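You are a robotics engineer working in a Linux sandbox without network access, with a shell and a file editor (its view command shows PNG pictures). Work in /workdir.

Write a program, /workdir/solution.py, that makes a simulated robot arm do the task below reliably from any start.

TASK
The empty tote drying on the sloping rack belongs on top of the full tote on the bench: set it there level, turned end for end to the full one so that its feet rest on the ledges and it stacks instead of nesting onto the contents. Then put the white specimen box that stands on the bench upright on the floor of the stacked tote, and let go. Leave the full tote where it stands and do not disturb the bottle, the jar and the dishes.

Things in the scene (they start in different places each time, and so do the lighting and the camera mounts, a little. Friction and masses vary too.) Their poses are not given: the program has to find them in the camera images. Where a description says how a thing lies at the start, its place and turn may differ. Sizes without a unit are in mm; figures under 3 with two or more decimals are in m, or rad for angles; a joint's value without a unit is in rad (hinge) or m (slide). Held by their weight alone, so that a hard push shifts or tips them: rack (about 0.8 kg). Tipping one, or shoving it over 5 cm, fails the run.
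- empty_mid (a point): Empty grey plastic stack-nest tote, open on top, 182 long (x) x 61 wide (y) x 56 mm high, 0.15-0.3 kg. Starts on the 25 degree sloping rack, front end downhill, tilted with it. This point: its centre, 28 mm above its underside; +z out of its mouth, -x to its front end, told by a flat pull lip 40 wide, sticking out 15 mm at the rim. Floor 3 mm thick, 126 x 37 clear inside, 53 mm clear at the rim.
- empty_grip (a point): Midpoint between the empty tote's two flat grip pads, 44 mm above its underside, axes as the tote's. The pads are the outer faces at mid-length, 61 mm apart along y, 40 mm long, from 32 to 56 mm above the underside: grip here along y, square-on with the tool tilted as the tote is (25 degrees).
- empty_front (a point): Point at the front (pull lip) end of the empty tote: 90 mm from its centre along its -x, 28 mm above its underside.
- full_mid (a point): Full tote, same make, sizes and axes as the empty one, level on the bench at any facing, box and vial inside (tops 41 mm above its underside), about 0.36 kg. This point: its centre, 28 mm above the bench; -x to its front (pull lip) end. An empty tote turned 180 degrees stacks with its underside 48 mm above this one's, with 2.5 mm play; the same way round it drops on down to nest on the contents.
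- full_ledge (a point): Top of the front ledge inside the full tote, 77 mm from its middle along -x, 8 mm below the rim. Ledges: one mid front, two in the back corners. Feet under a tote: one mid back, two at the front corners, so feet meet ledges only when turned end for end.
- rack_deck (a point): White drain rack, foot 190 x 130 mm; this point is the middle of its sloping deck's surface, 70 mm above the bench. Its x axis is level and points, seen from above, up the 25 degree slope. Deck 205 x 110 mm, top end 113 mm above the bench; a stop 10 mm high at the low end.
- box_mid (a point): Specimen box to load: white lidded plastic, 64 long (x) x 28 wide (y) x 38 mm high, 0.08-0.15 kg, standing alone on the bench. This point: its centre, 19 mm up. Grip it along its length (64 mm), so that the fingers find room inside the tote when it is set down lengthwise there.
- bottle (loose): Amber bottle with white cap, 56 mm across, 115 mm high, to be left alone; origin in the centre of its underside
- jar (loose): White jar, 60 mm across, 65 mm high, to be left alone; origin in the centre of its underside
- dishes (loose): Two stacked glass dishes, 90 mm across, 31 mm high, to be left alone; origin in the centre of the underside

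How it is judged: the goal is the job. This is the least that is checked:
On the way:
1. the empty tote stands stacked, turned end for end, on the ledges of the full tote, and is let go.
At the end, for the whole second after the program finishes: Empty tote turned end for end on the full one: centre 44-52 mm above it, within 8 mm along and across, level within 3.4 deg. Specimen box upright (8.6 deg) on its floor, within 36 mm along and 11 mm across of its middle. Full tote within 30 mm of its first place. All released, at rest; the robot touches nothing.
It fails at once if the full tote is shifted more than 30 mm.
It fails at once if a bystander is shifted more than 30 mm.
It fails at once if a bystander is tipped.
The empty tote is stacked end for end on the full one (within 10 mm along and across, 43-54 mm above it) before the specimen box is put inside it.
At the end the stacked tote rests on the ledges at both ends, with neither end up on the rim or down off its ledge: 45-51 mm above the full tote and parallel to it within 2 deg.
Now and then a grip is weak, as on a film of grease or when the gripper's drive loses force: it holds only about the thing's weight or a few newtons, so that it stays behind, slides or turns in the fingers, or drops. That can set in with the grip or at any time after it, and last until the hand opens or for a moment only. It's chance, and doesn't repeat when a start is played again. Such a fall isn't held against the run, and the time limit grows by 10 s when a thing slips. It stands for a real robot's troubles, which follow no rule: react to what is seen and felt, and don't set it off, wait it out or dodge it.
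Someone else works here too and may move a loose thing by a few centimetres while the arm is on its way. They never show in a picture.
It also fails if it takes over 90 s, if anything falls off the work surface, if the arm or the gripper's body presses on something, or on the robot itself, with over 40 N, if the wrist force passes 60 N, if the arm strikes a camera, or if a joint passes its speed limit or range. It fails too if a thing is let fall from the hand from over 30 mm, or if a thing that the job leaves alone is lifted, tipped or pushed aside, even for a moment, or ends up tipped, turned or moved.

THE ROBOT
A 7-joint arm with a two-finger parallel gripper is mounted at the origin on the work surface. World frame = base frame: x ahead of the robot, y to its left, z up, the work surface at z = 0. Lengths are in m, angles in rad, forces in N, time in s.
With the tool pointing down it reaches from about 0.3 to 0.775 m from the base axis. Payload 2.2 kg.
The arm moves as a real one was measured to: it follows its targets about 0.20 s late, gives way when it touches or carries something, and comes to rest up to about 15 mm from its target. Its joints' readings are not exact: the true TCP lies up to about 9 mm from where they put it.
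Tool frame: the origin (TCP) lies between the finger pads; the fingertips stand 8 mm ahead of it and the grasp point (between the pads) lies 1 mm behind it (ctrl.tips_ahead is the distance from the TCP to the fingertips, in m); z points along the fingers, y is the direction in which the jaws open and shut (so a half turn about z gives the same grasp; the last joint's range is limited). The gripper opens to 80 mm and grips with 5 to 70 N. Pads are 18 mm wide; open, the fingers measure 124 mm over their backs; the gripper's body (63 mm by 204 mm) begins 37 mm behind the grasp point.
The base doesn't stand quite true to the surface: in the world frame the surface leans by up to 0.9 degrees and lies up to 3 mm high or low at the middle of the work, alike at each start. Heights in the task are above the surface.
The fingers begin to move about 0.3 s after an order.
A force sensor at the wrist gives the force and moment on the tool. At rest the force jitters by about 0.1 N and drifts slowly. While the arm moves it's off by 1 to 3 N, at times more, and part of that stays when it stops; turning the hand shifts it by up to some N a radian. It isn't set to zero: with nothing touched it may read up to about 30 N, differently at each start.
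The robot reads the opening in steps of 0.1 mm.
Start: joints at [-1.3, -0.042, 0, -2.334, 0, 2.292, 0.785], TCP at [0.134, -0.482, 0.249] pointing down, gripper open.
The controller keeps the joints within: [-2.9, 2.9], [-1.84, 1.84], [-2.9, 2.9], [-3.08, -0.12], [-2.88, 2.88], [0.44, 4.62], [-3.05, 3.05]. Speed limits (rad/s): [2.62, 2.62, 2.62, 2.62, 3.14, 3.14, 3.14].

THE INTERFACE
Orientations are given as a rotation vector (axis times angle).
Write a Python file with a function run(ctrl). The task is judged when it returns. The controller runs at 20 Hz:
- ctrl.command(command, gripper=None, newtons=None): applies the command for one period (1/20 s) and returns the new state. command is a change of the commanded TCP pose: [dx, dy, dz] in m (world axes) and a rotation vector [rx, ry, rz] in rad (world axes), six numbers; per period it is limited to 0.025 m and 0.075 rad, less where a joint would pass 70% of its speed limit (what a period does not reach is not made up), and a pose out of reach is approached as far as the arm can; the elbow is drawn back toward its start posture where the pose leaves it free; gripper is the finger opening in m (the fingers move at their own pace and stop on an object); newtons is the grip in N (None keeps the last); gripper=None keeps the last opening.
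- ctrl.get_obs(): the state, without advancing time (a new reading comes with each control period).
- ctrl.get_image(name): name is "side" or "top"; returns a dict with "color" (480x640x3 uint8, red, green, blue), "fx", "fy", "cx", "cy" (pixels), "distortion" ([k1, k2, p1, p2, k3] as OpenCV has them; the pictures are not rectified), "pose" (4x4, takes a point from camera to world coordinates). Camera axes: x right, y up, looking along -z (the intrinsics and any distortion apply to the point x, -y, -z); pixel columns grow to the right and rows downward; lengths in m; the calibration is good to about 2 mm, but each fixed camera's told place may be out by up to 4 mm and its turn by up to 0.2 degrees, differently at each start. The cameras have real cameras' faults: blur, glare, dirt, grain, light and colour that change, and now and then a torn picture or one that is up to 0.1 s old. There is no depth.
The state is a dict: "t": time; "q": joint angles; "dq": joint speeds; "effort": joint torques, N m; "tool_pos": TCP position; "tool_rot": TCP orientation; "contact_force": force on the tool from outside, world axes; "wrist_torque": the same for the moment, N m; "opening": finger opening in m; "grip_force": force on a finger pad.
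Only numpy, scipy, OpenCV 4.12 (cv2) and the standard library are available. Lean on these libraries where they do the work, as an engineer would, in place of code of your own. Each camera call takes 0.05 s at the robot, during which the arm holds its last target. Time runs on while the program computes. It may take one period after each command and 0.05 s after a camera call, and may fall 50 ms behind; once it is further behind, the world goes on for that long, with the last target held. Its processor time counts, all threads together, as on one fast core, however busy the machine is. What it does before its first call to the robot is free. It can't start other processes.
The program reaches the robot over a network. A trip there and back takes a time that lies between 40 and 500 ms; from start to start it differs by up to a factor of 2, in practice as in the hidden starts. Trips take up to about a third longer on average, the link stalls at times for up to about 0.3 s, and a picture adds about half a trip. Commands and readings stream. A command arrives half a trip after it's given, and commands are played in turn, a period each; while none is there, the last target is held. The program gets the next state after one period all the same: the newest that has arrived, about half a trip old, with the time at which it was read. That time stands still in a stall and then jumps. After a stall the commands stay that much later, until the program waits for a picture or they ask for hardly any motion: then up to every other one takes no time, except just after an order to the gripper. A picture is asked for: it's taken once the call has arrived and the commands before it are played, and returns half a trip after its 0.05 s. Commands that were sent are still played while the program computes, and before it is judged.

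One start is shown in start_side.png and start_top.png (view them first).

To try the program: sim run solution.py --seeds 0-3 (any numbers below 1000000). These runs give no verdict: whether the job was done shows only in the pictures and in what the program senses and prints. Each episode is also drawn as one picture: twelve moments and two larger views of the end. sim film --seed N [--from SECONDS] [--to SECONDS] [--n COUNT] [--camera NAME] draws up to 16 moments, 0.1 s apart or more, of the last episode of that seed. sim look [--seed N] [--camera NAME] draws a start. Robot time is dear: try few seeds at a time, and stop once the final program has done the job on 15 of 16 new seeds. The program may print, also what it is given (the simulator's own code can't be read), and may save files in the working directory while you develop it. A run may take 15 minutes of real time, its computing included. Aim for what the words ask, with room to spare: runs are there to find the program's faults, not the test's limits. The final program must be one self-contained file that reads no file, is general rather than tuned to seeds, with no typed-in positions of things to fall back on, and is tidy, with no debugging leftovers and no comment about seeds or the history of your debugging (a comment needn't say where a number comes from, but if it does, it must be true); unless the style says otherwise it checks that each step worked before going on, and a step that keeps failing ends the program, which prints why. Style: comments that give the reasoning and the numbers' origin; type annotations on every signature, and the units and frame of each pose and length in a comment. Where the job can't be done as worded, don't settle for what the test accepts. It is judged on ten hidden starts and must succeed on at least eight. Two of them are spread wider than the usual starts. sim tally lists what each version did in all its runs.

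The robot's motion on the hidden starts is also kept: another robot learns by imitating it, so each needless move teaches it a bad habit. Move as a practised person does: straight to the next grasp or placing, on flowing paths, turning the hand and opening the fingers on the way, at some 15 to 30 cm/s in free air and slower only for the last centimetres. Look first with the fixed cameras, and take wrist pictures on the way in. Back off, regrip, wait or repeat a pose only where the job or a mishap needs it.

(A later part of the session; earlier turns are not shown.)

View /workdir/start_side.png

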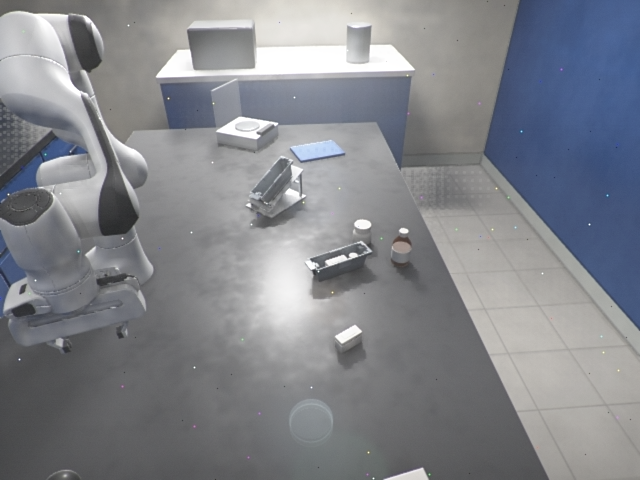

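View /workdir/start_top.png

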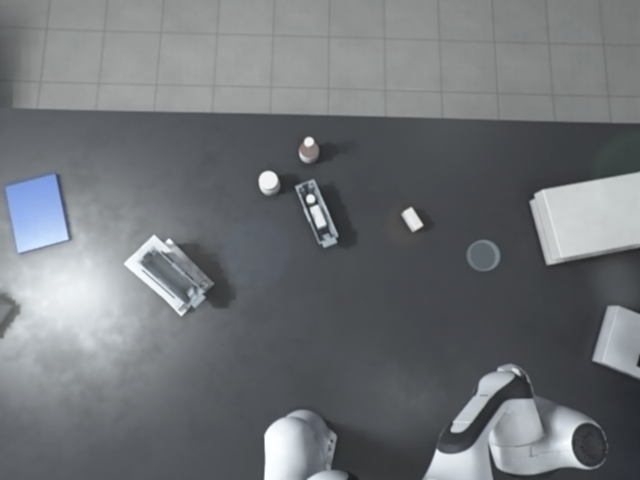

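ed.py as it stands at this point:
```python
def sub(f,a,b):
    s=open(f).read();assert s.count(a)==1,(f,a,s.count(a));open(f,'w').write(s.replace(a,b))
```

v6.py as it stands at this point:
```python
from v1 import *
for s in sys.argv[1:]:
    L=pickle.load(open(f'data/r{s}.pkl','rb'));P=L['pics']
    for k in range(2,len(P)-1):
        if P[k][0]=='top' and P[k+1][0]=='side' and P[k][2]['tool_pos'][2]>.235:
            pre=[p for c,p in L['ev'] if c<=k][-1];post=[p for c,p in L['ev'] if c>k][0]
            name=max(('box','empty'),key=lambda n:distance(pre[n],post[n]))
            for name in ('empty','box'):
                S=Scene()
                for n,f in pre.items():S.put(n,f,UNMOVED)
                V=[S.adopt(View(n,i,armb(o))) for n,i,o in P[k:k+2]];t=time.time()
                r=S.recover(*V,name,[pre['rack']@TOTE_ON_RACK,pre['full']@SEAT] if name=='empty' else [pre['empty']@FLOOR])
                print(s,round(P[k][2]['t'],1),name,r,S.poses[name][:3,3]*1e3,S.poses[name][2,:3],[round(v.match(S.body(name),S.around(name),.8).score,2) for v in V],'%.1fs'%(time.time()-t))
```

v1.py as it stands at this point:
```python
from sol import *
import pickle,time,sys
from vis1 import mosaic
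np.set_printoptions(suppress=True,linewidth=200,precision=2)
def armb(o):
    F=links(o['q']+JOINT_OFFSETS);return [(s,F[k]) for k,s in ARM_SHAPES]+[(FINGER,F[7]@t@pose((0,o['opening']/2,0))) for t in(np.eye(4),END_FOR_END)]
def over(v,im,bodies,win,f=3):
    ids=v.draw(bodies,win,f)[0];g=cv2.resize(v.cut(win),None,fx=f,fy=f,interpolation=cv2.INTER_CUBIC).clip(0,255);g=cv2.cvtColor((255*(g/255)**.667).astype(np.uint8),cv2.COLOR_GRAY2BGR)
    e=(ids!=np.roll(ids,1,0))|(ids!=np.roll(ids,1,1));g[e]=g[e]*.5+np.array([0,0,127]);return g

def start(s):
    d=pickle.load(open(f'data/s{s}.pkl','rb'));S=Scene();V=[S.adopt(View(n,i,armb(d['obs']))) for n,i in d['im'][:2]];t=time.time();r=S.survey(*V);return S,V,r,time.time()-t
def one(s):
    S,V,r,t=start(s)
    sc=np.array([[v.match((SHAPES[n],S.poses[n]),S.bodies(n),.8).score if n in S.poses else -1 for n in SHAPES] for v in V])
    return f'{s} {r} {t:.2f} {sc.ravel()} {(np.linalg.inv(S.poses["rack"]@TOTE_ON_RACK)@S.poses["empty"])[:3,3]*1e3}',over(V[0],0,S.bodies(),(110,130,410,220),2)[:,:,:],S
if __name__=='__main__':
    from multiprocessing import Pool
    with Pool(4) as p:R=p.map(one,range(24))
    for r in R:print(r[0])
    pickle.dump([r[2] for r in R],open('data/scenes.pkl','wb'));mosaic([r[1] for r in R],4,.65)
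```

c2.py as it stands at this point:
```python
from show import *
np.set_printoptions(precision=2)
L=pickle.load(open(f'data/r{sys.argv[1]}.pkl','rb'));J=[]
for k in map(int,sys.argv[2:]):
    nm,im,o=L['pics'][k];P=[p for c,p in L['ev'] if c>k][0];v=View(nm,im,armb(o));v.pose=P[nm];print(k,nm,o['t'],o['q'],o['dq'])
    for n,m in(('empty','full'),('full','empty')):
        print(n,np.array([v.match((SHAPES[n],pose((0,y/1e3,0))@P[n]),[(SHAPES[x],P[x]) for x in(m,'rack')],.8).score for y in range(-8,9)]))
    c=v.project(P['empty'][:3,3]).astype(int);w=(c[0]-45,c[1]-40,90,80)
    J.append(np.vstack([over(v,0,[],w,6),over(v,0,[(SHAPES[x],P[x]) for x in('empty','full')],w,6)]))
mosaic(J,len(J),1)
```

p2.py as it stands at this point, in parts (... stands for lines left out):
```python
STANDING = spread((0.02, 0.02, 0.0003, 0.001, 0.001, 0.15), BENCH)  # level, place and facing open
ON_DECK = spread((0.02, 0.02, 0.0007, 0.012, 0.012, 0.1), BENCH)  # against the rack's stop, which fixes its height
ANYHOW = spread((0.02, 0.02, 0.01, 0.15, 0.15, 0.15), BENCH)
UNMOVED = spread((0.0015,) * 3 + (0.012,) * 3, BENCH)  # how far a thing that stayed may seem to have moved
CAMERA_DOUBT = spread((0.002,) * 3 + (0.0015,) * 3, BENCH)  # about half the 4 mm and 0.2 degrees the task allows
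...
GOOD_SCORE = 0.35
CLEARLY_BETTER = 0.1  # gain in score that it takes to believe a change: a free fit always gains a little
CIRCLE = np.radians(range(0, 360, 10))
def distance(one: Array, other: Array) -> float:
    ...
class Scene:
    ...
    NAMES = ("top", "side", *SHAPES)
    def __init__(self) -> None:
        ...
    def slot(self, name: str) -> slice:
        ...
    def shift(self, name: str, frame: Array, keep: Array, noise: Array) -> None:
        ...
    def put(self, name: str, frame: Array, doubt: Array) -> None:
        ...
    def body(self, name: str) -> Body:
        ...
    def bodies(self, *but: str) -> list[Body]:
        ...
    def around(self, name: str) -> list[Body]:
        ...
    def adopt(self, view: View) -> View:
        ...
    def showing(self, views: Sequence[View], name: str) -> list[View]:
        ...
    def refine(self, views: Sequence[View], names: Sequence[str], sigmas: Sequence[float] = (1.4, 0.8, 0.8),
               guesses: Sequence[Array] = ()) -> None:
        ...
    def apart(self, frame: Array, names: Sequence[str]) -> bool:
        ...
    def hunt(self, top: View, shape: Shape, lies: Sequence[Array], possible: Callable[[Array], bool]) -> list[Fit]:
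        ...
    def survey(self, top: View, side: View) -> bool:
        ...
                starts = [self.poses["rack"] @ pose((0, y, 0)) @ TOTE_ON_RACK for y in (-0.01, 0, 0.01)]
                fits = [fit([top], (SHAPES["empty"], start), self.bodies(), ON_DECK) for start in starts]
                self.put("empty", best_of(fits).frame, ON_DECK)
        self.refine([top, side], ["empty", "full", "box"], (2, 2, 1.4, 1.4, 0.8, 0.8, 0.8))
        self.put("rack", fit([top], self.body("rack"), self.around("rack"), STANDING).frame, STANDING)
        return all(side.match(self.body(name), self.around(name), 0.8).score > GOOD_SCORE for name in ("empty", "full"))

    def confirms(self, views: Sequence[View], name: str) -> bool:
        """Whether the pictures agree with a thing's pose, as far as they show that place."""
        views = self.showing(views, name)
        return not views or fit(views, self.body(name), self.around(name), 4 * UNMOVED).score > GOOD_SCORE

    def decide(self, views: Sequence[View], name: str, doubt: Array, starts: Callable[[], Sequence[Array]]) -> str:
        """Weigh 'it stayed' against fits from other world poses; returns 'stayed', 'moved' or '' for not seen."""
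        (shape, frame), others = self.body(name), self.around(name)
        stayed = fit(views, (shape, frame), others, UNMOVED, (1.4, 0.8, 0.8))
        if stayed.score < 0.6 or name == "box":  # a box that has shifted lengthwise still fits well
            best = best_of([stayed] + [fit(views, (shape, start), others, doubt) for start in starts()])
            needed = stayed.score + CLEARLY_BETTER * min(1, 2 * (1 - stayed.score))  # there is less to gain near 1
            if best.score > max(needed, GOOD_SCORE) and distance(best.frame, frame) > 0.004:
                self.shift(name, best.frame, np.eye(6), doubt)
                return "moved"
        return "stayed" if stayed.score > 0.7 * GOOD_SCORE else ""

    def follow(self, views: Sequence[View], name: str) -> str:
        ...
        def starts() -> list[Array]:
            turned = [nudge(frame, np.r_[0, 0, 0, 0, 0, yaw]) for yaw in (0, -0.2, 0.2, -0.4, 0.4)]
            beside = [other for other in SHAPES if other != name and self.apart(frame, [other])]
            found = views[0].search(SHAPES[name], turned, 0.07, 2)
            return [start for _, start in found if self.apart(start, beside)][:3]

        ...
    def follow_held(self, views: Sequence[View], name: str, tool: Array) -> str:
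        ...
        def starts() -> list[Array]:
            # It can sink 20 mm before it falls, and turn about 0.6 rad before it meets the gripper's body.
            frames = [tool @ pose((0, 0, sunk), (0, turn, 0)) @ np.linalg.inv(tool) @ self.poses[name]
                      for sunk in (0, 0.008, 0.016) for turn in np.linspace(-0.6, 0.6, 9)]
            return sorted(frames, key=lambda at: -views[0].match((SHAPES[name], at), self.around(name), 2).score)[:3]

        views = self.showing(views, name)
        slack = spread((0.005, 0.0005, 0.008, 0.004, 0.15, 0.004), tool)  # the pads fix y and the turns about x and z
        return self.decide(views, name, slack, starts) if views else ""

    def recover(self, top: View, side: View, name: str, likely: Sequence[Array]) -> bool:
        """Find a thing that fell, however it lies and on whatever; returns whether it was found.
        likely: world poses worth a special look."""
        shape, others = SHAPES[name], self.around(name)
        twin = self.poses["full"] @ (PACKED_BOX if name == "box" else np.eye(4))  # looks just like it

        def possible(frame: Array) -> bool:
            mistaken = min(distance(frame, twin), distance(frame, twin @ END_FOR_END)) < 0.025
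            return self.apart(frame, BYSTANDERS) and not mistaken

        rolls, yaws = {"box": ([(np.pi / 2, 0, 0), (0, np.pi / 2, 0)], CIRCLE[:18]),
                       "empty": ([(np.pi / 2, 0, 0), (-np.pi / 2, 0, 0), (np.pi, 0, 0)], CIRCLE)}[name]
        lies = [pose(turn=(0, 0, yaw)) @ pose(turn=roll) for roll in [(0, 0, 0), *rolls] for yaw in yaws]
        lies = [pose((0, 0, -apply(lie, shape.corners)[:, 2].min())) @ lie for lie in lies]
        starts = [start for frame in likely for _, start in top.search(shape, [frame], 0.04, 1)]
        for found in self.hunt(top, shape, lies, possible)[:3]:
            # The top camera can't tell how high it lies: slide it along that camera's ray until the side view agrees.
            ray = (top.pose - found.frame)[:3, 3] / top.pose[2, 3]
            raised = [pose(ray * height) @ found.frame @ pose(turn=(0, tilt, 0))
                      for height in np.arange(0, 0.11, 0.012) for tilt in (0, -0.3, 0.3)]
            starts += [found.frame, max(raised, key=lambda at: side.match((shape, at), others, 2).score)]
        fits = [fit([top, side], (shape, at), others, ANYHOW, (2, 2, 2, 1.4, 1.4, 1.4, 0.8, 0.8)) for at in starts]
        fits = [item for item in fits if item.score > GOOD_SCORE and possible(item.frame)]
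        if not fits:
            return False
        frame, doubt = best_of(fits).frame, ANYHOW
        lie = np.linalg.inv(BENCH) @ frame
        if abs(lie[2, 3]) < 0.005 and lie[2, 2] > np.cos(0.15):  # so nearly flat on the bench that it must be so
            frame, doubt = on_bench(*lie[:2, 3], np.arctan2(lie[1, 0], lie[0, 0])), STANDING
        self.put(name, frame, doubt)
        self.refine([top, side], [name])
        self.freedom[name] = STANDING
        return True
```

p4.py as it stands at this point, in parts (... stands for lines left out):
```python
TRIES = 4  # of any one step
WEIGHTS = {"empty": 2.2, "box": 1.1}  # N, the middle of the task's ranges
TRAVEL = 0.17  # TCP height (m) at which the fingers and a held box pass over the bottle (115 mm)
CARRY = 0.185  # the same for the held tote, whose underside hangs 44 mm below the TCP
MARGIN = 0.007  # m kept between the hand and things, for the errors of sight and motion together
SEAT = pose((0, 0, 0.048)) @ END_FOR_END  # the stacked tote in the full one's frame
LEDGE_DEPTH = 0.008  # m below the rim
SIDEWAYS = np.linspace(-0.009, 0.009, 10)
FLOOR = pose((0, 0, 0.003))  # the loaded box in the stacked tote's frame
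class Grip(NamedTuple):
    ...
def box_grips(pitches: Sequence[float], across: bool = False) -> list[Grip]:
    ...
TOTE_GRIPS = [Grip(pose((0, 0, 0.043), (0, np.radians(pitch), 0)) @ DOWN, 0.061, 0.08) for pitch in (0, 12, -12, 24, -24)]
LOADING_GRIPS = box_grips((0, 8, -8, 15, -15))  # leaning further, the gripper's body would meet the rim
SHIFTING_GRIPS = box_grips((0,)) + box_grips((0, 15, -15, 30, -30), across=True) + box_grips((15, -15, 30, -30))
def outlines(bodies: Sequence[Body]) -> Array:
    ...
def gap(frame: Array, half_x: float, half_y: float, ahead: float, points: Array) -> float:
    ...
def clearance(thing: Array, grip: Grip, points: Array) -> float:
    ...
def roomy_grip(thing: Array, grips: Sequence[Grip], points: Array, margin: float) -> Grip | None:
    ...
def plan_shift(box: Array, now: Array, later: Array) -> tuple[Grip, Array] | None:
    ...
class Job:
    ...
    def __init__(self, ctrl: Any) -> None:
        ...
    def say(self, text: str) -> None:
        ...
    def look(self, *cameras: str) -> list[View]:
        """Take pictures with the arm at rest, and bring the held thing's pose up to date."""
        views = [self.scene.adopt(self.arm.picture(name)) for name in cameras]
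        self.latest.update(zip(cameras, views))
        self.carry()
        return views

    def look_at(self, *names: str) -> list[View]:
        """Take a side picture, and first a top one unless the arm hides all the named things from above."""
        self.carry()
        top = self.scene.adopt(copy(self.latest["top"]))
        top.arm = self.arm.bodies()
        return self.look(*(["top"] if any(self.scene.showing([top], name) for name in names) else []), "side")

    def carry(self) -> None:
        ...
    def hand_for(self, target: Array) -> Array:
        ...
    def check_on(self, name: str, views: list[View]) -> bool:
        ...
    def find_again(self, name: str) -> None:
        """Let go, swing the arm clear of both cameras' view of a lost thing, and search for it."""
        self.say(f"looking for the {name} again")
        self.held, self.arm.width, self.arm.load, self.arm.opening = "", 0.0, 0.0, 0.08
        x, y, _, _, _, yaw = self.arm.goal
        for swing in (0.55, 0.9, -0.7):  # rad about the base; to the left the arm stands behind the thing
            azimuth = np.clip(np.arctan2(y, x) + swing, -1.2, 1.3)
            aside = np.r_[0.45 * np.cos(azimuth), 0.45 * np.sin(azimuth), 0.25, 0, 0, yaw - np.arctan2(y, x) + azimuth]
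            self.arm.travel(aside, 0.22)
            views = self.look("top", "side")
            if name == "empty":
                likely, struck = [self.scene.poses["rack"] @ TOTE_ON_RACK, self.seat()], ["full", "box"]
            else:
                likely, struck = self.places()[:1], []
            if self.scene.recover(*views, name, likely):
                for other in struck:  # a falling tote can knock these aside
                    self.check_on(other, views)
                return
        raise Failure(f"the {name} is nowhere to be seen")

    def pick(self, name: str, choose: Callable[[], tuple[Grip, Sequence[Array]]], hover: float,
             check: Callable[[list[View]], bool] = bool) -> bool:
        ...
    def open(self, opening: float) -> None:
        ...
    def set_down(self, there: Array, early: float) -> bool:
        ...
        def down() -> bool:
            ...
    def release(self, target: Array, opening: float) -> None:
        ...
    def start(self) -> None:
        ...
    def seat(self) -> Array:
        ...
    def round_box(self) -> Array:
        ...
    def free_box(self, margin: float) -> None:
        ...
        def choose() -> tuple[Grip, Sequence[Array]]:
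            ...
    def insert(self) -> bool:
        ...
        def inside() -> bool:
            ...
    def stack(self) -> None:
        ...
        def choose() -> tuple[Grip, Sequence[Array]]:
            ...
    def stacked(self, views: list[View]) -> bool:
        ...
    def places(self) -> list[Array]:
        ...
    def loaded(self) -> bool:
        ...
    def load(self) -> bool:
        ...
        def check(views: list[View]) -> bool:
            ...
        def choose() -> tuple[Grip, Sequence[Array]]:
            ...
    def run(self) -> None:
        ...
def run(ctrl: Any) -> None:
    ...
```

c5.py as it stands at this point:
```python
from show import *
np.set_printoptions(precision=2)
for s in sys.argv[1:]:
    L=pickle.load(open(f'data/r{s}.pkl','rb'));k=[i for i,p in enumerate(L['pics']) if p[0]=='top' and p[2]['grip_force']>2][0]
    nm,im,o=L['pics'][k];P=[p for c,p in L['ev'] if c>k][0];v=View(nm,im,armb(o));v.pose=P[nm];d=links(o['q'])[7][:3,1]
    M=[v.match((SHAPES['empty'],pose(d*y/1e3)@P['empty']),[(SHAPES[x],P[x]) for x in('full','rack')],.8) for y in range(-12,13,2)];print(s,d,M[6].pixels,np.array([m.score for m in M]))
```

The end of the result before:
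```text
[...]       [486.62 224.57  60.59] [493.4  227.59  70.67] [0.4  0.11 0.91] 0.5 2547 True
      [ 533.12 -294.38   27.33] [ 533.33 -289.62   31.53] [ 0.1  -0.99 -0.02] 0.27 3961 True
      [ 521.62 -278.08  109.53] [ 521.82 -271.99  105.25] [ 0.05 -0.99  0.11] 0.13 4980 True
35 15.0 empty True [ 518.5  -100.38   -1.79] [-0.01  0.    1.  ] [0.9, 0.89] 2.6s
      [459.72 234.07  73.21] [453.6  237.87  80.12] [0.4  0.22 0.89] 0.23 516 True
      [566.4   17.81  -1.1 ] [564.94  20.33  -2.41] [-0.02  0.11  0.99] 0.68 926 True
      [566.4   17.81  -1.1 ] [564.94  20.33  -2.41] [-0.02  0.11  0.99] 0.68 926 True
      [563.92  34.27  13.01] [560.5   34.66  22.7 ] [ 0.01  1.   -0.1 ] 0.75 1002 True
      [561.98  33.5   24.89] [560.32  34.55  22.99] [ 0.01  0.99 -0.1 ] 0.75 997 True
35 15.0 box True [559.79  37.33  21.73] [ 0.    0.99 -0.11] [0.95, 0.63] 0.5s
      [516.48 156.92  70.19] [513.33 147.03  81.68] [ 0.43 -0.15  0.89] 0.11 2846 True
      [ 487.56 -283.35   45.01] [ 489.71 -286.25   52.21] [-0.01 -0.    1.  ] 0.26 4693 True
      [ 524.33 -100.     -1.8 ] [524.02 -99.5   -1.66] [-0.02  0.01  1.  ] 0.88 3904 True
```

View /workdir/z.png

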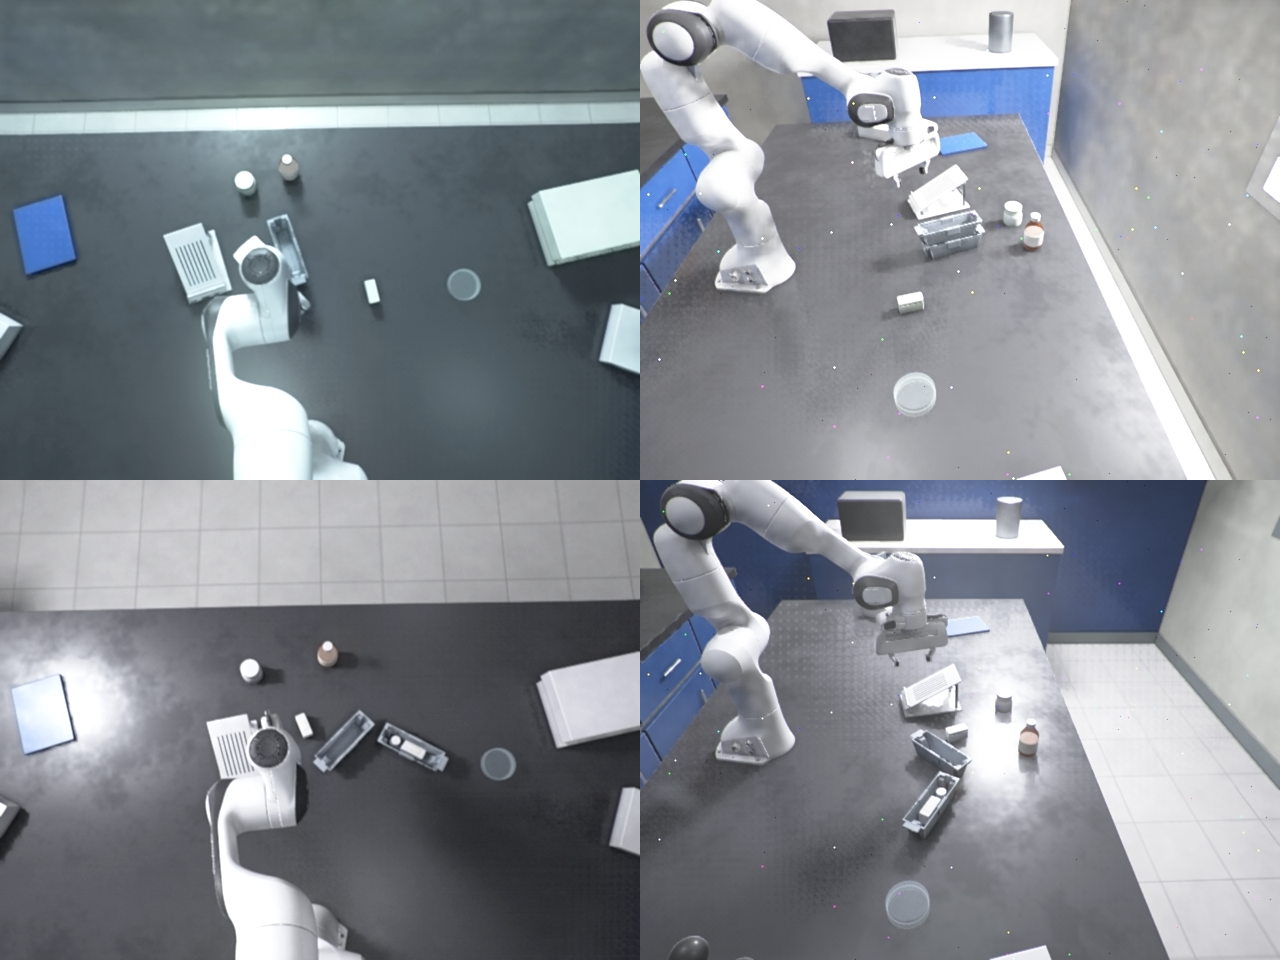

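```bash
cd /workdir; export OPENBLAS_NUM_THREADS=1; python3 - <<'E'
from ed import sub
s=open('p2.py').read();a=s.index("    def recover(")
s=s[:a]+'''    def recover(self, top: View, side: View, name: str, likely: Sequence[Array]) -> bool:
        """Find a thing that fell within 0.4 m of its last pose, however it lies; returns whether it was found.
        likely: world poses on other things that are worth a special look."""
        (shape, last), others = self.body(name), self.around(name)
        twin = self.poses["full"] @ (PACKED_BOX if name == "box" else np.eye(4))  # looks just like it

        def possible(frame: Array) -> bool:
            mistaken = min(distance(frame, twin), distance(frame, twin @ END_FOR_END)) < 0.025
            return np.linalg.norm((frame - last)[:2, 3]) < 0.4 and self.apart(frame, BYSTANDERS) and not mistaken

        def weigh(start: Array, doubt: Array, handicap: float) -> Fit:
            score, pixels, frame = fit([top, side], (shape, start), others, doubt, (2, 2, 2, 1.4, 1.4, 0.8, 0.8))
            sunk = apply(np.linalg.inv(BENCH) @ frame, shape.corners)[:, 2].min() < -0.006
            in_twin = np.linalg.norm(apply(frame, shape.centre) - apply(twin, shape.centre)) < 0.025
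            return Fit(0.0, 0, frame) if sunk or in_twin else Fit(score - handicap, pixels, frame)

        rolls, yaws = {"box": ([(np.pi / 2, 0, 0), (0, np.pi / 2, 0)], CIRCLE[:18]),
                       "empty": ([(np.pi / 2, 0, 0), (-np.pi / 2, 0, 0), (np.pi, 0, 0)], CIRCLE)}[name]
        lies = [pose(turn=(0, 0, yaw)) @ pose(turn=roll) for roll in [(0, 0, 0), *rolls] for yaw in yaws]
        lies = [pose((0, 0, -apply(lie, shape.corners)[:, 2].min())) @ lie for lie in lies]
        resting = [weigh(start, ON_DECK, 0) for frame in likely for _, start in top.search(shape, [frame], 0.04, 1)]
        leaning = []  # a free fit always gains a little, so these must be clearly better
        for _, _, frame in self.hunt(top, shape, lies, possible)[:3]:
            resting.append(weigh(frame, STANDING, 0 if frame[2, 2] > 0.9 else CLEARLY_BETTER))
            if not self.apart(frame, [other for other in ("rack", "full", "empty") if other != name]):
                # The top camera can't tell how high it lies: slide it along its ray until the side view agrees.
                ray = (top.pose - frame)[:3, 3] / top.pose[2, 3]
                raised = [pose(ray * height) @ frame @ pose(turn=(0, tilt, 0))
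                          for height in np.arange(0, 0.11, 0.012) for tilt in (0, -0.3, 0.3)]
                start = max(raised, key=lambda at: side.match((shape, at), others, 2).score)
                leaning.append(weigh(start, ANYHOW, CLEARLY_BETTER))
        best = best_of([Fit(0.0, 0, last), *resting, *leaning])
        if best.score < GOOD_SCORE:
            return False
        self.put(name, best.frame, ANYHOW if any(best is item for item in leaning) else ON_DECK)
        self.refine([top, side], [name])
        self.freedom[name] = STANDING
        return True
'''
open('p2.py','w').write(s)
sub('p4.py','''        self.held, self.arm.width, self.arm.load, self.arm.opening = "", 0.0, 0.0, 0.08
''','''        self.carry()
        self.held, self.arm.width, self.arm.load, self.arm.opening = "", 0.0, 0.0, 0.08
''')
sub('v6.py',"                V=[S","                if distance(pre[name],post[name])>.1:S.poses[name]=pose((0,.1,.1))@post[name]\n                V=[S")
E
cat p1.py p2.py p3.py p4.py > sol.py;sed -i 's/^        best = best_of(\[Fit(0.0, 0, last)/        print("        ",[(round(f.score,2),f.pixels) for f in resting],[(round(f.score,2),f.pixels) for f in leaning])\n&/' sol.py; python3 v6.py 34 35 36 1
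```

```text
         [(0.36, 1672), (0.28, 3888), (0.45, 1523), (0.0, 0), (0.58, 2855)] [(0.45, 1449), (0.12, 4126), (0.0, 0)]
34 12.2 empty True [533.03 -99.05  -1.78] [0.01 0.01 1.  ] [0.6, 0.58] 2.3s
         [(0.93, 244), (0.86, 829), (0.43, 946)] []
34 12.2 box True [426.17 -95.16  -1.41] [0.01 0.   1.  ] [0.89, 0.86] 0.3s
         [(0.61, 3656), (0.22, 3895), (0.0, 3349), (0.0, 0), (0.54, 2853)] [(0.18, 4162), (0.0, 0)]
34 33.1 empty True [431.38 284.7   71.17] [0.42 0.01 0.91] [0.64, 0.72] 2.1s
         [(0.41, 984), (0.9, 921), (0.25, 1039)] []
34 33.1 box True [404.05 -93.3   -1.33] [0.01 0.01 1.  ] [0.92, 0.94] 0.3s
         [(0.43, 2611), (0.19, 4581), (0.89, 3906), (0.43, 1143), (0.0, 0)] [(0.4, 2522), (0.03, 4982)]
35 15.0 empty True [ 518.37 -100.27   -1.78] [-0.01  0.    1.  ] [0.9, 0.89] 2.2s
         [(0.09, 445), (0.66, 932), (0.28, 986)] []
35 15.0 box True [564.59   8.46  -1.09] [-0.    0.01  1.  ] [0.88, 0.5] 0.3s
         [(0.13, 2474), (0.21, 4599), (0.88, 3909), (0.57, 3869), (0.0, 0)] [(0.05, 5048)]
35 25.8 empty True [ 524.74 -101.43   -1.8 ] [-0.01  0.    1.  ] [0.89, 0.88] 1.7s
         [(0.58, 700), (0.8, 915), (0.32, 995)] []
35 25.8 box True [562.67  21.83  -0.93] [0. 0. 1.] [0.9, 0.87] 0.3s
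         [(0.37, 3132), (0.82, 4575), (0.0, 0), (0.1, 4268), (0.11, 3889)] [(0.2, 4617), (0.14, 4878), (0.14, 4518)]
35 45.9 empty True [ 500.79 -284.63   44.95] [ 0.   -0.01  1.  ] [0.81, 0.83] 2.7s
         [(0.54, 934), (0.85, 935), (0.32, 1016)] []
35 45.9 box True [565.    21.01  -0.93] [-0.  0.  1.] [0.86, 0.91] 0.3s
         [(0.48, 2371), (0.83, 4574), (0.0, 0), (0.1, 4263), (0.13, 3895)] [(0.2, 4619), (0.12, 4883), (0.15, 4533)]
35 56.3 empty True [ 500.83 -284.71   44.96] [-0.   -0.01  1.  ] [0.81, 0.83] 2.7s
         [(0.55, 937), (0.9, 828), (0.9, 826), (0.22, 820)] []
35 56.3 box True [406.26 -54.42  -1.14] [ 0.01 -0.01  1.  ] [0.95, 0.91] 0.4s
         [(0.37, 3297), (0.05, 3728), (0.0, 0), (0.27, 2704), (0.37, 1578)] [(0.0, 0), (0.65, 2649), (0.29, 3036)]
36 14.0 empty True [508.81 163.14  23.52] [ 0.02 -0.98  0.22] [0.82, 0.63] 2.5s
         [(0.44, 312), (0.95, 1083), (0.23, 1216)] []
36 14.0 box True [ 443.86 -273.85   -2.74] [0.01 0.01 1.  ] [0.97, 0.94] 0.2s
         [(0.61, 3109), (0.74, 2873), (0.0, 0), (0.49, 1078), (0.52, 2256)] [(0.0, 0), (0.0, 0), (0.32, 3524)]
1 24.2 empty True [548.34  54.57  46.5 ] [-0.01  0.02  1.  ] [0.83, 0.53] 2.3s
         [(0.69, 205), (0.82, 1057), (0.27, 1136)] []
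1 24.2 box True [ 425.68 -181.14   -2.06] [-0.    0.01  1.  ] [0.94, 0.74] 0.3s
         [(0.61, 3172), (0.65, 3729), (0.0, 0), (0.52, 2218), (0.44, 1083)] [(0.6, 3666), (0.33, 3539), (0.0, 0)]
1 50.3 empty True [546.36  55.98  46.68] [-0.01  0.01  1.  ] [0.67, 0.64] 2.4s
         [(0.9, 576), (0.0, 0), (0.0, 0), (0.36, 369)] [(0.78, 699), (0.52, 419), (0.45, 622)]
1 50.3 box True [547.32  57.09  50.12] [-0.01  0.01  1.  ] [0.92, 0.85] 0.9s
```

```bash
cd /workdir; export OPENBLAS_NUM_THREADS=1; python3 - <<'E'
from ed import sub
sub('p2.py','''            in_twin = np.linalg.norm(apply(frame, shape.centre) - apply(twin, shape.centre)) < 0.025
''','''            offset = apply(np.linalg.inv(twin) @ frame, shape.centre) - shape.centre
            in_twin = (np.abs(offset) < 0.6 * np.ptp(shape.bounds, axis=0)).all()
''')
E
cat p1.py p2.py p3.py p4.py > sol.py; cat > v7.py <<'E'
from v1 import *
np.set_printoptions(precision=0)
def one(s):
    L=pickle.load(open(f'data/r{s}.pkl','rb'));P=L['pics'];out=[];r=np.random.default_rng(s)
    k=[i for i,p in enumerate(P) if p[0]=='side' and .06<p[2]['opening']<.062][0];post=[p for c,p in L['ev'] if c>k][0];T=links(P[k][2]['q']+JOINT_OFFSETS)[7]
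    ks=[k-1,k] if P[k][2]['t']-P[k-1][2]['t']<.8 else [k]
    def scene():
        S=Scene()
        for n,f in post.items():S.put(n,f,spread([.001]*3+[.001 if n in('top','side','full') else .005]*3,BENCH));S.freedom[n]=STANDING
        return S,[S.adopt(View(P[i][0],P[i][1],armb(P[i][2]))) for i in ks]
    for sunk,turn in((.004,0),(.01,0),(.016,.05),(0,.06),(.004,-.12),(.008,.25),(.003,-.4)):
        S,V=scene();S.poses['empty']=T@np.linalg.inv(pose((0,0,sunk),(0,turn,0)))@np.linalg.inv(T)@post['empty']
        v=S.follow_held(V,'empty',T);S.refine(V,['empty','full']);e=between(np.eye(4),np.linalg.inv(post['empty'])@S.poses['empty'])*1e3;out.append(f'{v[:1]}{e[[0,2,4]]}')
    out.append('\n   full')
    for i in range(4):
        S,V=scene();a=r.uniform(0,7);S.poses['full']=nudge(post['full'],np.r_[.022*np.cos(a),.022*np.sin(a),0,0,0,r.normal()*.05])
        S.follow_held(V,'empty',T);v=S.follow(V,'full');S.refine(V,['empty','full']);out.append(f"{v[:1]}{between(post['full'],S.poses['full'])[[0,1,5]]*1e3}")
    k=[i for i,p in enumerate(P) if p[0]=='side' and p[2]['opening']>.07 and i>k and p[2]['tool_pos'][2]<.14]
    if k:
      k=k[-1];ks=[k];post=[p for c,p in L['ev'] if c>k][1];out.append('  box')
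      for i in range(5):
        S,V=scene();a=r.uniform(0,7);d=r.uniform(.012,.04);S.poses['box']=nudge(post['box'],np.r_[d*np.cos(a),d*np.sin(a),0,0,0,r.normal()*.05])
        v=S.follow(V,'box');S.refine(V,['box']);out.append(f"{v[:1]}{between(post['box'],S.poses['box'])[[0,1,5]]*1e3}")
    return f"{s} yaw {np.degrees(np.arctan2(*post['full'][1::-1,0])):.0f} "+' '.join(out)
if __name__=='__main__':
    from multiprocessing import Pool
    with Pool(4) as p:print('\n'.join(p.map(one,list(map(int,sys.argv[1:])))))
E
python3 v7.py 2 3 4 9 12 30 31 32 33 35
```

```text
2 yaw -94 s[-1.  4. -2.] s[-1.  9. -4.] m[ -1.   6. -41.] s[-3. -0. 57.] s[   5.    4. -117.] m[ -0.   8. -59.] m[ -1.   6. -37.] 
   full s[ -5.  21. -26.] [  18.  -13. -122.] [-11. -19.  57.] s[ 5. 21. 39.]   box m[-0.  1.  1.] m[-0.  1. -1.] m[-0.  1. -0.] m[-0.  1. -2.] m[-0.  1. -0.]
3 yaw 156 s[-0.  3.  0.] m[-1.  0.  3.] m[-1.  0.  4.] s[-3.  0. 54.] m[-1.  0.  4.] m[-1.  0.  1.] m[-1.  0.  5.] 
   full m[ 1. -0.  4.] m[ 1. -0.  8.] m[1. 0. 8.] m[1. 0. 9.]   box m[  -1.  -65. -136.] m[  -1.  -65. -140.] m[  -1.  -65. -154.] m[  -0.  -65. -153.] m[  -1.  -65. -157.]
4 yaw -32 m[ 1. -0. -1.] m[ 1. -1.  2.] m[  1.   1. -23.] m[  1.   2. -29.] m[ 0. -0. -0.] m[  1.   1. -21.] m[ 0. -0.  1.] 
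   full m[  0.  -0. -18.] m[  0.   0. -20.] m[  0.  -0. -18.] m[  0.  -0. -18.]   box m[ 0.  0. -1.] m[ 0.  0. -1.] m[ 0.  0. -0.] m[ 0. -0.  2.] m[ 0. -0. -2.]
9 yaw -121 s[-0.  3. -2.] m[  1.   1. -24.] m[  1.   1. -15.] s[-3. -0. 57.] m[  1.   2. -23.] m[  1.   1. -23.] m[  1.   1. -18.] 
   full m[ 1. -0.  8.] m[ 1. -0.  9.] m[1. 0. 8.] m[ 1. -0.  8.]   box m[-0.  1.  3.] m[-0.  0.  1.] m[-0.  1.  1.] m[-0.  0.  2.] m[-0.  1.  3.]
12 yaw 166 s[0. 3. 1.] m[1. 1. 1.] m[1. 1. 2.] s[-2.  0. 55.] m[1. 1. 2.] m[-5. -6. 83.] m[ -7. -13.  82.] 
   full m[-1. -0.  8.] m[-1. -0.  8.] m[-1. -0.  9.] m[-1. -1.  9.]   box m[ -0.   0. -12.] m[ -0.   0. -12.] m[-0.  1. -9.] m[-0.  0. -9.] m[-0.  0. -8.]
30 yaw 131 s[0. 3. 1.] m[-0. -0.  2.] m[-1. -0.  5.] s[-4.  1. 57.] m[-1.  0.  9.] m[-3.  1. 24.] m[-2.  0. 11.] 
   full m[ 1.  1. -8.] m[ 1.  1. -9.] m[ 1.  1. -6.] m[ 1.  1. -7.]   box m[-0.  1.  3.] m[-0.  1.  4.] m[-0.  1.  0.] m[-0.  1.  4.] m[-0.  1.  2.]
31 yaw 46 s[0. 4. 0.] m[  1.   0. -10.] m[ 0.  1. -2.] s[  3.   0. -59.] m[ 0.  1. -3.] m[ 1.  0. -7.] m[ 0.  1. -3.] 
   full m[-0.  0. 11.] m[-0.  0. 11.] m[-0.  0.  9.] m[-0.  0. 11.]   box m[ 0. -0. -1.] m[ 0. -0.  2.] m[ 0. -0.  2.] m[ 0. -0.  1.] m[ 0. -0.  0.]
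32 yaw 153 s[0. 3. 2.] m[-1.  2. 12.] m[-1.  2. 12.] s[-3.  1. 56.] m[-1.  2. 14.] m[-1.  3. 23.] m[-1.  2. 14.] 
   full m[  0.   0. -12.] m[  0.   0. -12.] m[  0.   0. -10.] m[  0.   0. -12.]   box m[-0.  0.  4.] m[-0.  1.  2.] m[-0. -0.  0.] m[-0.  1.  2.] m[-0.  1.  3.]
33 yaw 88 s[0. 3. 1.] m[-0.  0. -3.] m[-0.  0. -3.] s[-3.  1. 56.] m[-0.  0.  0.] m[-0. -0. -7.] m[-0.  0.  1.] 
   full m[ 1. -1. -4.] m[ 1. -1. -1.] m[ 1. -1. -3.] m[ 0. -1.  0.]   box m[ 0.  0. -1.] m[ 0. -0. -0.] m[-0. -0. -1.] m[ 0. -0. -2.] m[ 0.  0. -1.]
35 yaw 61 s[1. 3. 2.] m[1. 1. 5.] m[1. 0. 0.] s[-3.  0. 58.] m[ 1. -0. -6.] m[ 1.  0. -3.] m[  3.  -1. -18.] 
   full m[ 1.  1. -4.] m[ 1.  1. -4.] m[ 1.  1. -4.] m[ 1.  1. -4.]   box m[-0.  0.  2.] m[-0.  0.  3.] m[-0.  0.  2.] m[-0.  0.  3.] m[-0.  1.  5.]
```

```bash
cd /workdir; export OPENBLAS_NUM_THREADS=1; python3 - <<'E'
from v1 import *
L=pickle.load(open('data/r3.pkl','rb'))
for c,p in L['ev']:print(c,p['box'][:3,3]*1e3)
print([(p[0],round(p[2]['t'],1),p[2]['opening'],p[2]['tool_pos'][2].round(2)) for p in L['pics']])
E
python3 c2.py 2 4 5
```

View /workdir/z.png

```text
2 [ 538.61 -282.16   -3.03]
3 [ 538.55 -281.71   -3.03]
4 [ 538.49 -281.81   -3.03]
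5 [ 537.76 -283.05   -3.04]
7 [ 538.12 -282.59   -3.03]
7 [ 526.57 -259.34   -2.86]
8 [591.59 -14.72 134.97]
9 [603.09  10.31  49.54]
[('top', 0.3, 0.08046, np.float64(0.25)), ('side', 0.6, 0.08046, np.float64(0.25)), ('side', 6.1, 0.080055, np.float64(0.17)), ('top', 8.8, 0.06075, np.float64(0.12)), ('side', 12.0, 0.06075, np.float64(0.13)), ('top', 19.6, 0.080055, np.float64(0.12)), ('side', 20.0, 0.080055, np.float64(0.12)), ('side', 25.8, 0.06372, np.float64(0.17)), ('side', 29.6, 0.076005, np.float64(0.23))]
4 top 12.2667 [ 0.05  0.18 -0.17 -2.42  0.06  2.62 -0.87] [-0.   -0.    0.01  0.01 -0.    0.    0.01]
empty [0.15 0.23 0.33 0.44 0.52 0.53 0.49 0.38 0.33 0.18 0.18 0.16 0.18 0.17 0.17 0.21 0.21]
full [0. 0. 0. 0. 0. 0. 0. 0. 0. 0. 0. 0. 0. 0. 0. 0. 0.]
5 side 12.575 [ 0.05  0.18 -0.17 -2.42  0.06  2.62 -0.86] [-0.  0. -0. -0.  0. -0. -0.]
empty [0.25 0.26 0.27 0.27 0.28 0.29 0.32 0.32 0.35 0.36 0.39 0.39 0.39 0.38 0.37 0.34 0.3 ]
full [0.32 0.32 0.34 0.36 0.41 0.42 0.46 0.54 0.58 0.57 0.56 0.55 0.5  0.43 0.37 0.34 0.3 ]
```

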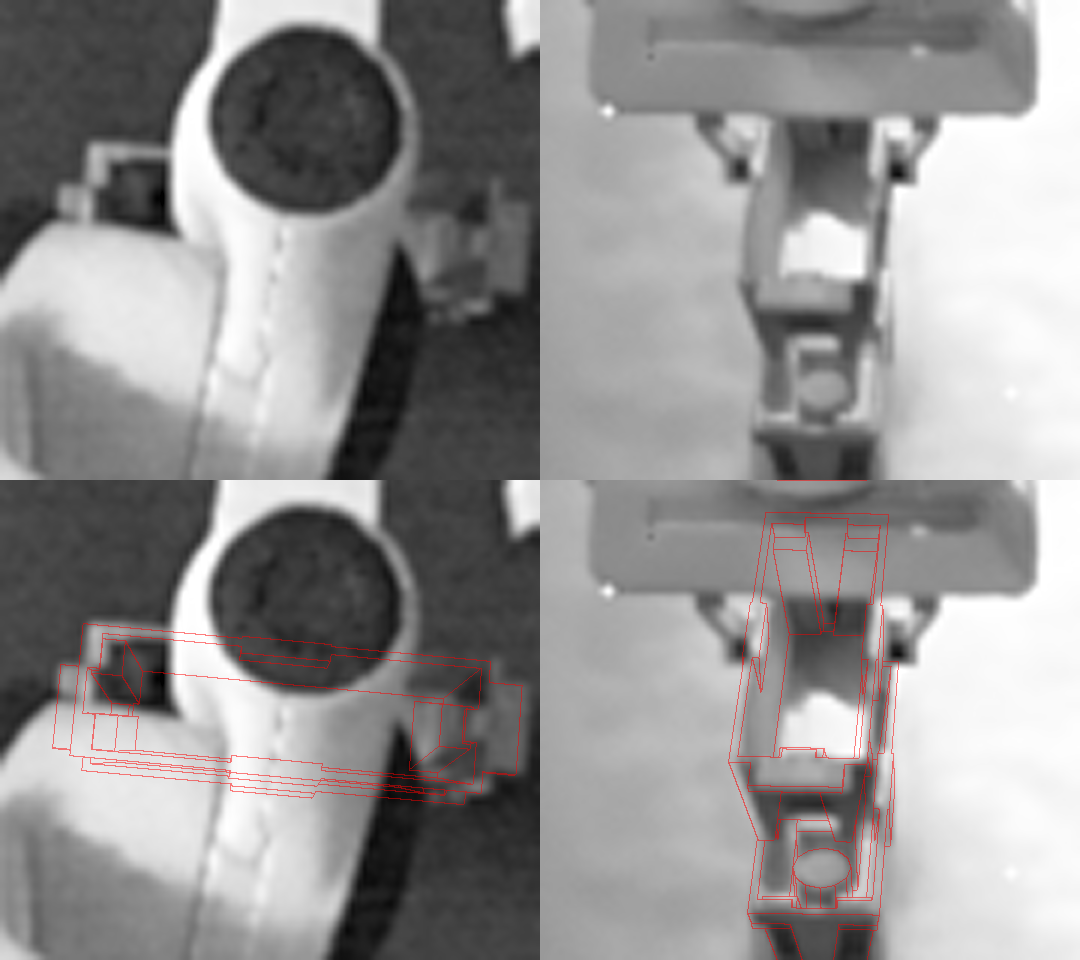

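```bash
cd /workdir; export OPENBLAS_NUM_THREADS=1; cat > c6.py <<'E'
from v1 import *
L=pickle.load(open('data/r3.pkl','rb'));P=L['pics'];k=6;post=L['ev'][5][1];S=Scene()
for n,f in post.items():S.put(n,f,UNMOVED)
v=S.adopt(View(P[k][0],P[k][1],armb(P[k][2])));J=[];c=v.project(post['box'][:3,3]).astype(int);w=(c[0]-45,c[1]-40,90,80);J.append(over(v,0,[],w,5))
for l,st in [(0,post['box'])]+v.search(SHAPES['box'],[nudge(post['box'],np.r_[0,-.02,0,0,0,y]) for y in(0,-.2,.2,-.4,.4)],.07,2)[:6]:
    f=fit([v],(SHAPES['box'],st),S.around('box'),STANDING);print(round(l,2),between(post['box'],st)*1e3,f.score,f.pixels,between(post['box'],f.frame)*1e3);J.append(over(v,0,[(SHAPES['box'],f.frame)],w,5))
mosaic(J,4,1)
E
python3 c6.py
```

View /workdir/z.png

```text
0 [0. 0. 0. 0. 0. 0.] 0.7470893263816833 371 [ -1.58   1.36   0.01  -0.06   0.02 -10.55]
0.59 [ -2.81 -89.75  -0.47   0.     0.     0.  ] 0.3935804069042206 621 [ -2.29 -88.74  -0.47  -0.17   0.39 -54.35]
0.57 [  -2.81  -89.75   -0.47    0.      0.   -200.  ] 0.3985401391983032 591 [  -2.03  -88.34   -0.46    0.3    -0.64 -104.59]
0.5 [  -1.87  -66.33   -0.31    0.      0.   -200.  ] 0.5056777000427246 560 [  -0.9   -65.53   -0.32    0.16   -0.35 -152.62]
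0.5 [ -1.87 -66.33  -0.31   0.     0.     0.  ] 0.47138866782188416 581 [  -1.65  -65.7    -0.31   -0.27    0.71 -106.59]
0.46 [  1.83 -89.97  -0.49  -0.    -0.   200.  ] 0.30385369062423706 650 [ -2.27 -88.85  -0.47  -0.41   1.39   7.32]
0.38 [   0.25  -72.37   -0.36   -0.      0.   -400.  ] 0.35114529728889465 582 [  -0.03  -64.86   -0.31    0.68   -1.09 -232.26]
```

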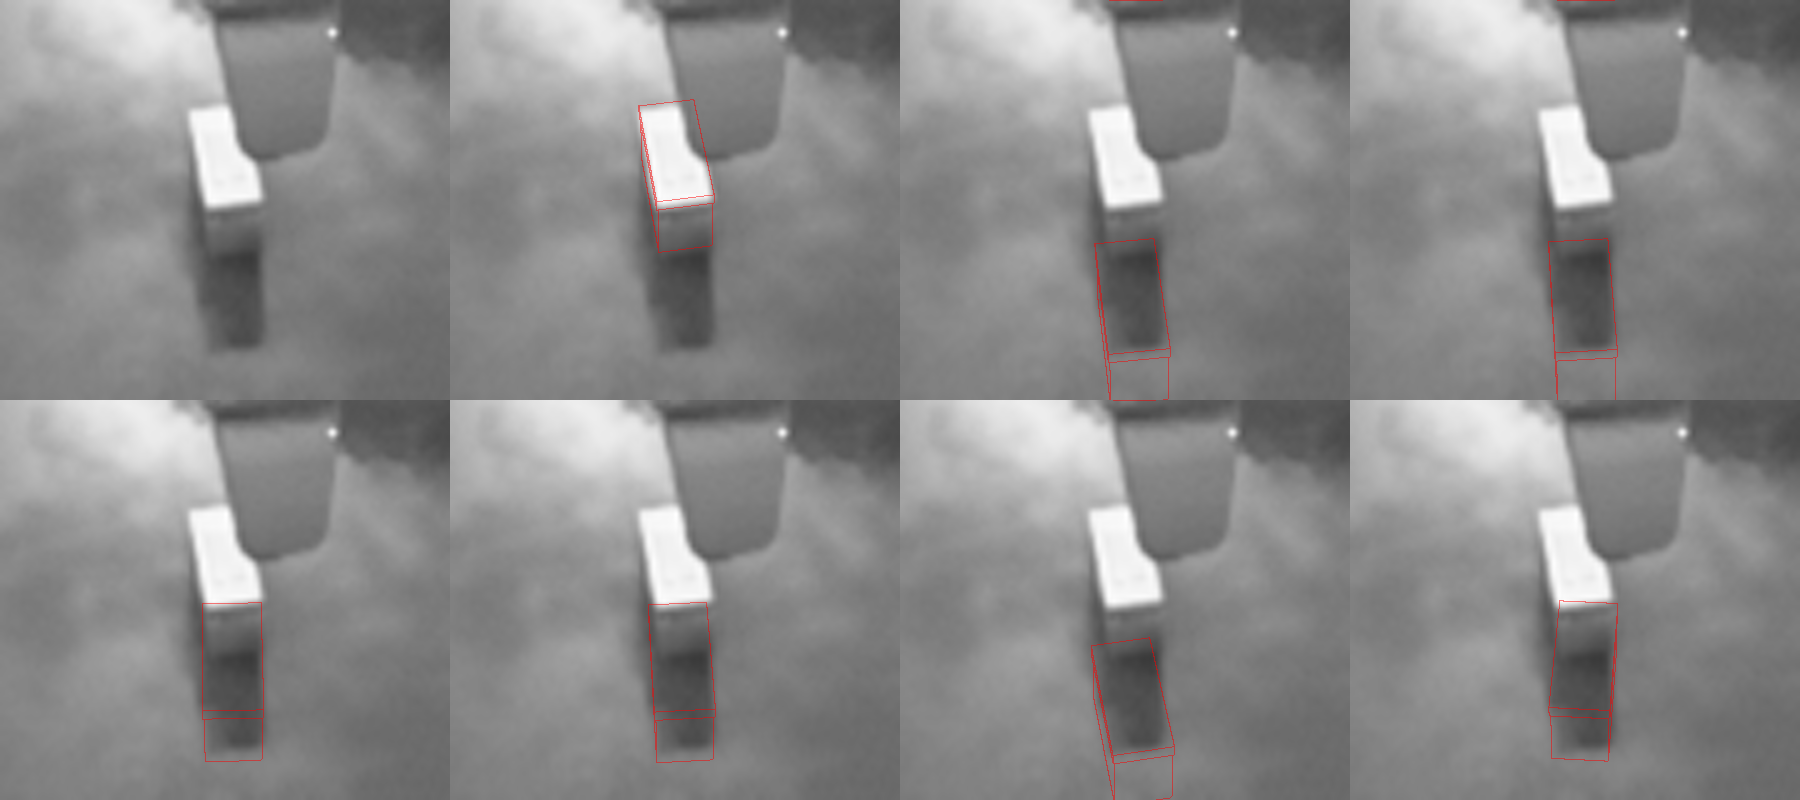

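```bash
cd /workdir; export OPENBLAS_NUM_THREADS=1; python3 - <<'E'
from ed import sub
sub('p2.py','''            found = views[0].search(SHAPES[name], turned, 0.07, 2)
            return [start for _, start in found if self.apart(start, beside)][:3]
''','''            found = [at for _, at in views[0].search(SHAPES[name], turned, 0.07, 2) if self.apart(at, beside)][:2]
            if name == "box":  # partly hidden by the hand, it looks less like a box than its own shadow does
                grid = [pose((x, y, 0)) @ frame for x, y in product(np.linspace(-0.036, 0.036, 7), repeat=2)]
                found += self.likeliest(views[0], name, [at for at in grid if distance(at, frame) < 0.039])
            return found
''')
sub('p2.py','''            return sorted(frames, key=lambda at: -views[0].match((SHAPES[name], at), self.around(name), 2).score)[:3]
''','''            return self.likeliest(views[0], name, frames)
''')
sub('p2.py','''    def confirms(''','''    def likeliest(self, view: View, name: str, frames: Sequence[Array]) -> list[Array]:
        """The three of some world poses of a thing that match a blurred picture best."""
        return sorted(frames, key=lambda at: -view.match((SHAPES[name], at), self.around(name), 2).score)[:3]

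    def confirms(''')
sub('p2.py','distance(best.frame, frame) > 0.004:','distance(best.frame, frame) > 0.002:')
sub('v7.py',"v=S.follow(V,'box');","t=time.time();v=S.follow(V,'box');v=v[:1]+'%.2f'%(time.time()-t);")
sub('v7.py',"""out.append(f"{v[:1]}{between(post['box']""","""out.append(f"{v}{between(post['box']""")
E
cat p1.py p2.py p3.py p4.py > sol.py; python3 v7.py 2 3 4 9 12 30 31 32 33 35 | sed 's/full.*box/box/'
```

```text
2 yaw -94 s[-1.  4. -2.] s[-1.  9. -4.] m[ -1.   6. -41.] s[-3. -0. 57.] s[   5.    4. -117.] m[ -0.   8. -59.] m[ -1.   6. -37.] 
   box m0.17[-0.  1. -1.] m0.16[-0.  1. -1.] m0.17[-0.  1.  1.] m0.15[-0.  1. -1.] m0.15[-0.  1. -0.]
3 yaw 156 m[-1.  0.  3.] m[-1.  0.  3.] m[-1.  0.  4.] m[-1.  0.  6.] m[-1.  0.  4.] m[-1.  0.  1.] m[-1.  0.  5.] 
   box m0.16[ -2.  -1. -11.] m0.16[ -2.   2. -11.] m0.17[ -2. -89. -92.] m0.17[-2. -1. -8.] m0.16[ -2.   1. -12.]
4 yaw -32 m[ 1. -0. -1.] m[ 1. -1.  2.] m[  1.   1. -23.] m[  1.   2. -29.] m[ 0. -0. -0.] m[  1.   1. -21.] m[ 0. -0.  1.] 
   box m0.17[ 0.  0. -1.] m0.15[ 0.  0. -1.] m0.16[ 0.  0. -2.] m0.17[0. 0. 0.] m0.15[ 0. -0. -2.]
9 yaw -121 s[-0.  3. -2.] m[  1.   1. -24.] m[  1.   1. -15.] s[-3. -0. 57.] m[  1.   2. -23.] m[  1.   1. -23.] m[  1.   1. -18.] 
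   box m0.16[-0.  1.  3.] m0.17[-0.  1.  2.] m0.17[-0.  0.  1.] m0.17[-0.  0.  2.] m0.16[-0.  1.  3.]
12 yaw 166 s[0. 3. 1.] m[1. 1. 1.] m[1. 1. 2.] s[-2.  0. 55.] m[1. 1. 2.] m[-5. -6. 83.] m[ -7. -13.  82.] 
   box m0.17[ -0.   0. -11.] m0.18[-0.  0. -9.] m0.18[-0.  1. -9.] m0.19[-0.  0. -7.] m0.18[-0.  0. -8.]
30 yaw 131 s[0. 3. 1.] m[-0. -0.  2.] m[-1. -0.  5.] s[-4.  1. 57.] m[-1.  0.  9.] m[-3.  1. 24.] m[-2.  0. 11.] 
   box m0.16[-0.  1.  3.] m0.19[-0.  1.  4.] m0.17[-0.  1.  0.] m0.18[-0.  1.  4.] m0.17[-0.  1.  2.]
31 yaw 46 s[0. 4. 0.] m[  1.   0. -10.] m[ 0.  1. -2.] s[  3.   0. -59.] m[ 0.  1. -3.] m[ 1.  0. -7.] m[ 0.  1. -3.] 
   box m0.17[ 0. -0.  1.] m0.16[ 0. -0. -1.] m0.16[ 0. -0.  1.] m0.16[ 0. -0. -0.] m0.16[-0. -0. -1.]
32 yaw 153 s[0. 3. 2.] m[-1.  2. 12.] m[-1.  2. 12.] s[-3.  1. 56.] m[-1.  2. 14.] m[-1.  3. 23.] m[-1.  2. 14.] 
   box m0.16[  0.   4. -10.] m0.16[-0.  3. -9.] m0.18[ 0.  4. -8.] m0.17[ -0.   4. -11.] m0.16[-0.  0.  3.]
33 yaw 88 s[0. 3. 1.] m[-0.  0. -3.] m[-0.  0. -3.] s[-3.  1. 56.] m[-0.  0.  0.] m[-0. -0. -7.] m[-0.  0.  1.] 
   box m0.17[0. 0. 0.] m0.16[ 0. -0. -0.] m0.17[-0. -0. -1.] m0.18[ 0. -0. -2.] m0.18[ 0.  0. -1.]
35 yaw 61 s[1. 3. 2.] m[1. 1. 5.] m[1. 0. 0.] m[0. 0. 5.] m[ 1. -0. -6.] m[ 1.  0. -3.] m[  3.  -1. -18.] 
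   box m0.18[-0.  0.  2.] m0.17[0. 0. 2.] m0.18[-0.  0.  2.] m0.17[-0.  0.  3.] m0.17[-0.  0.  2.]
```

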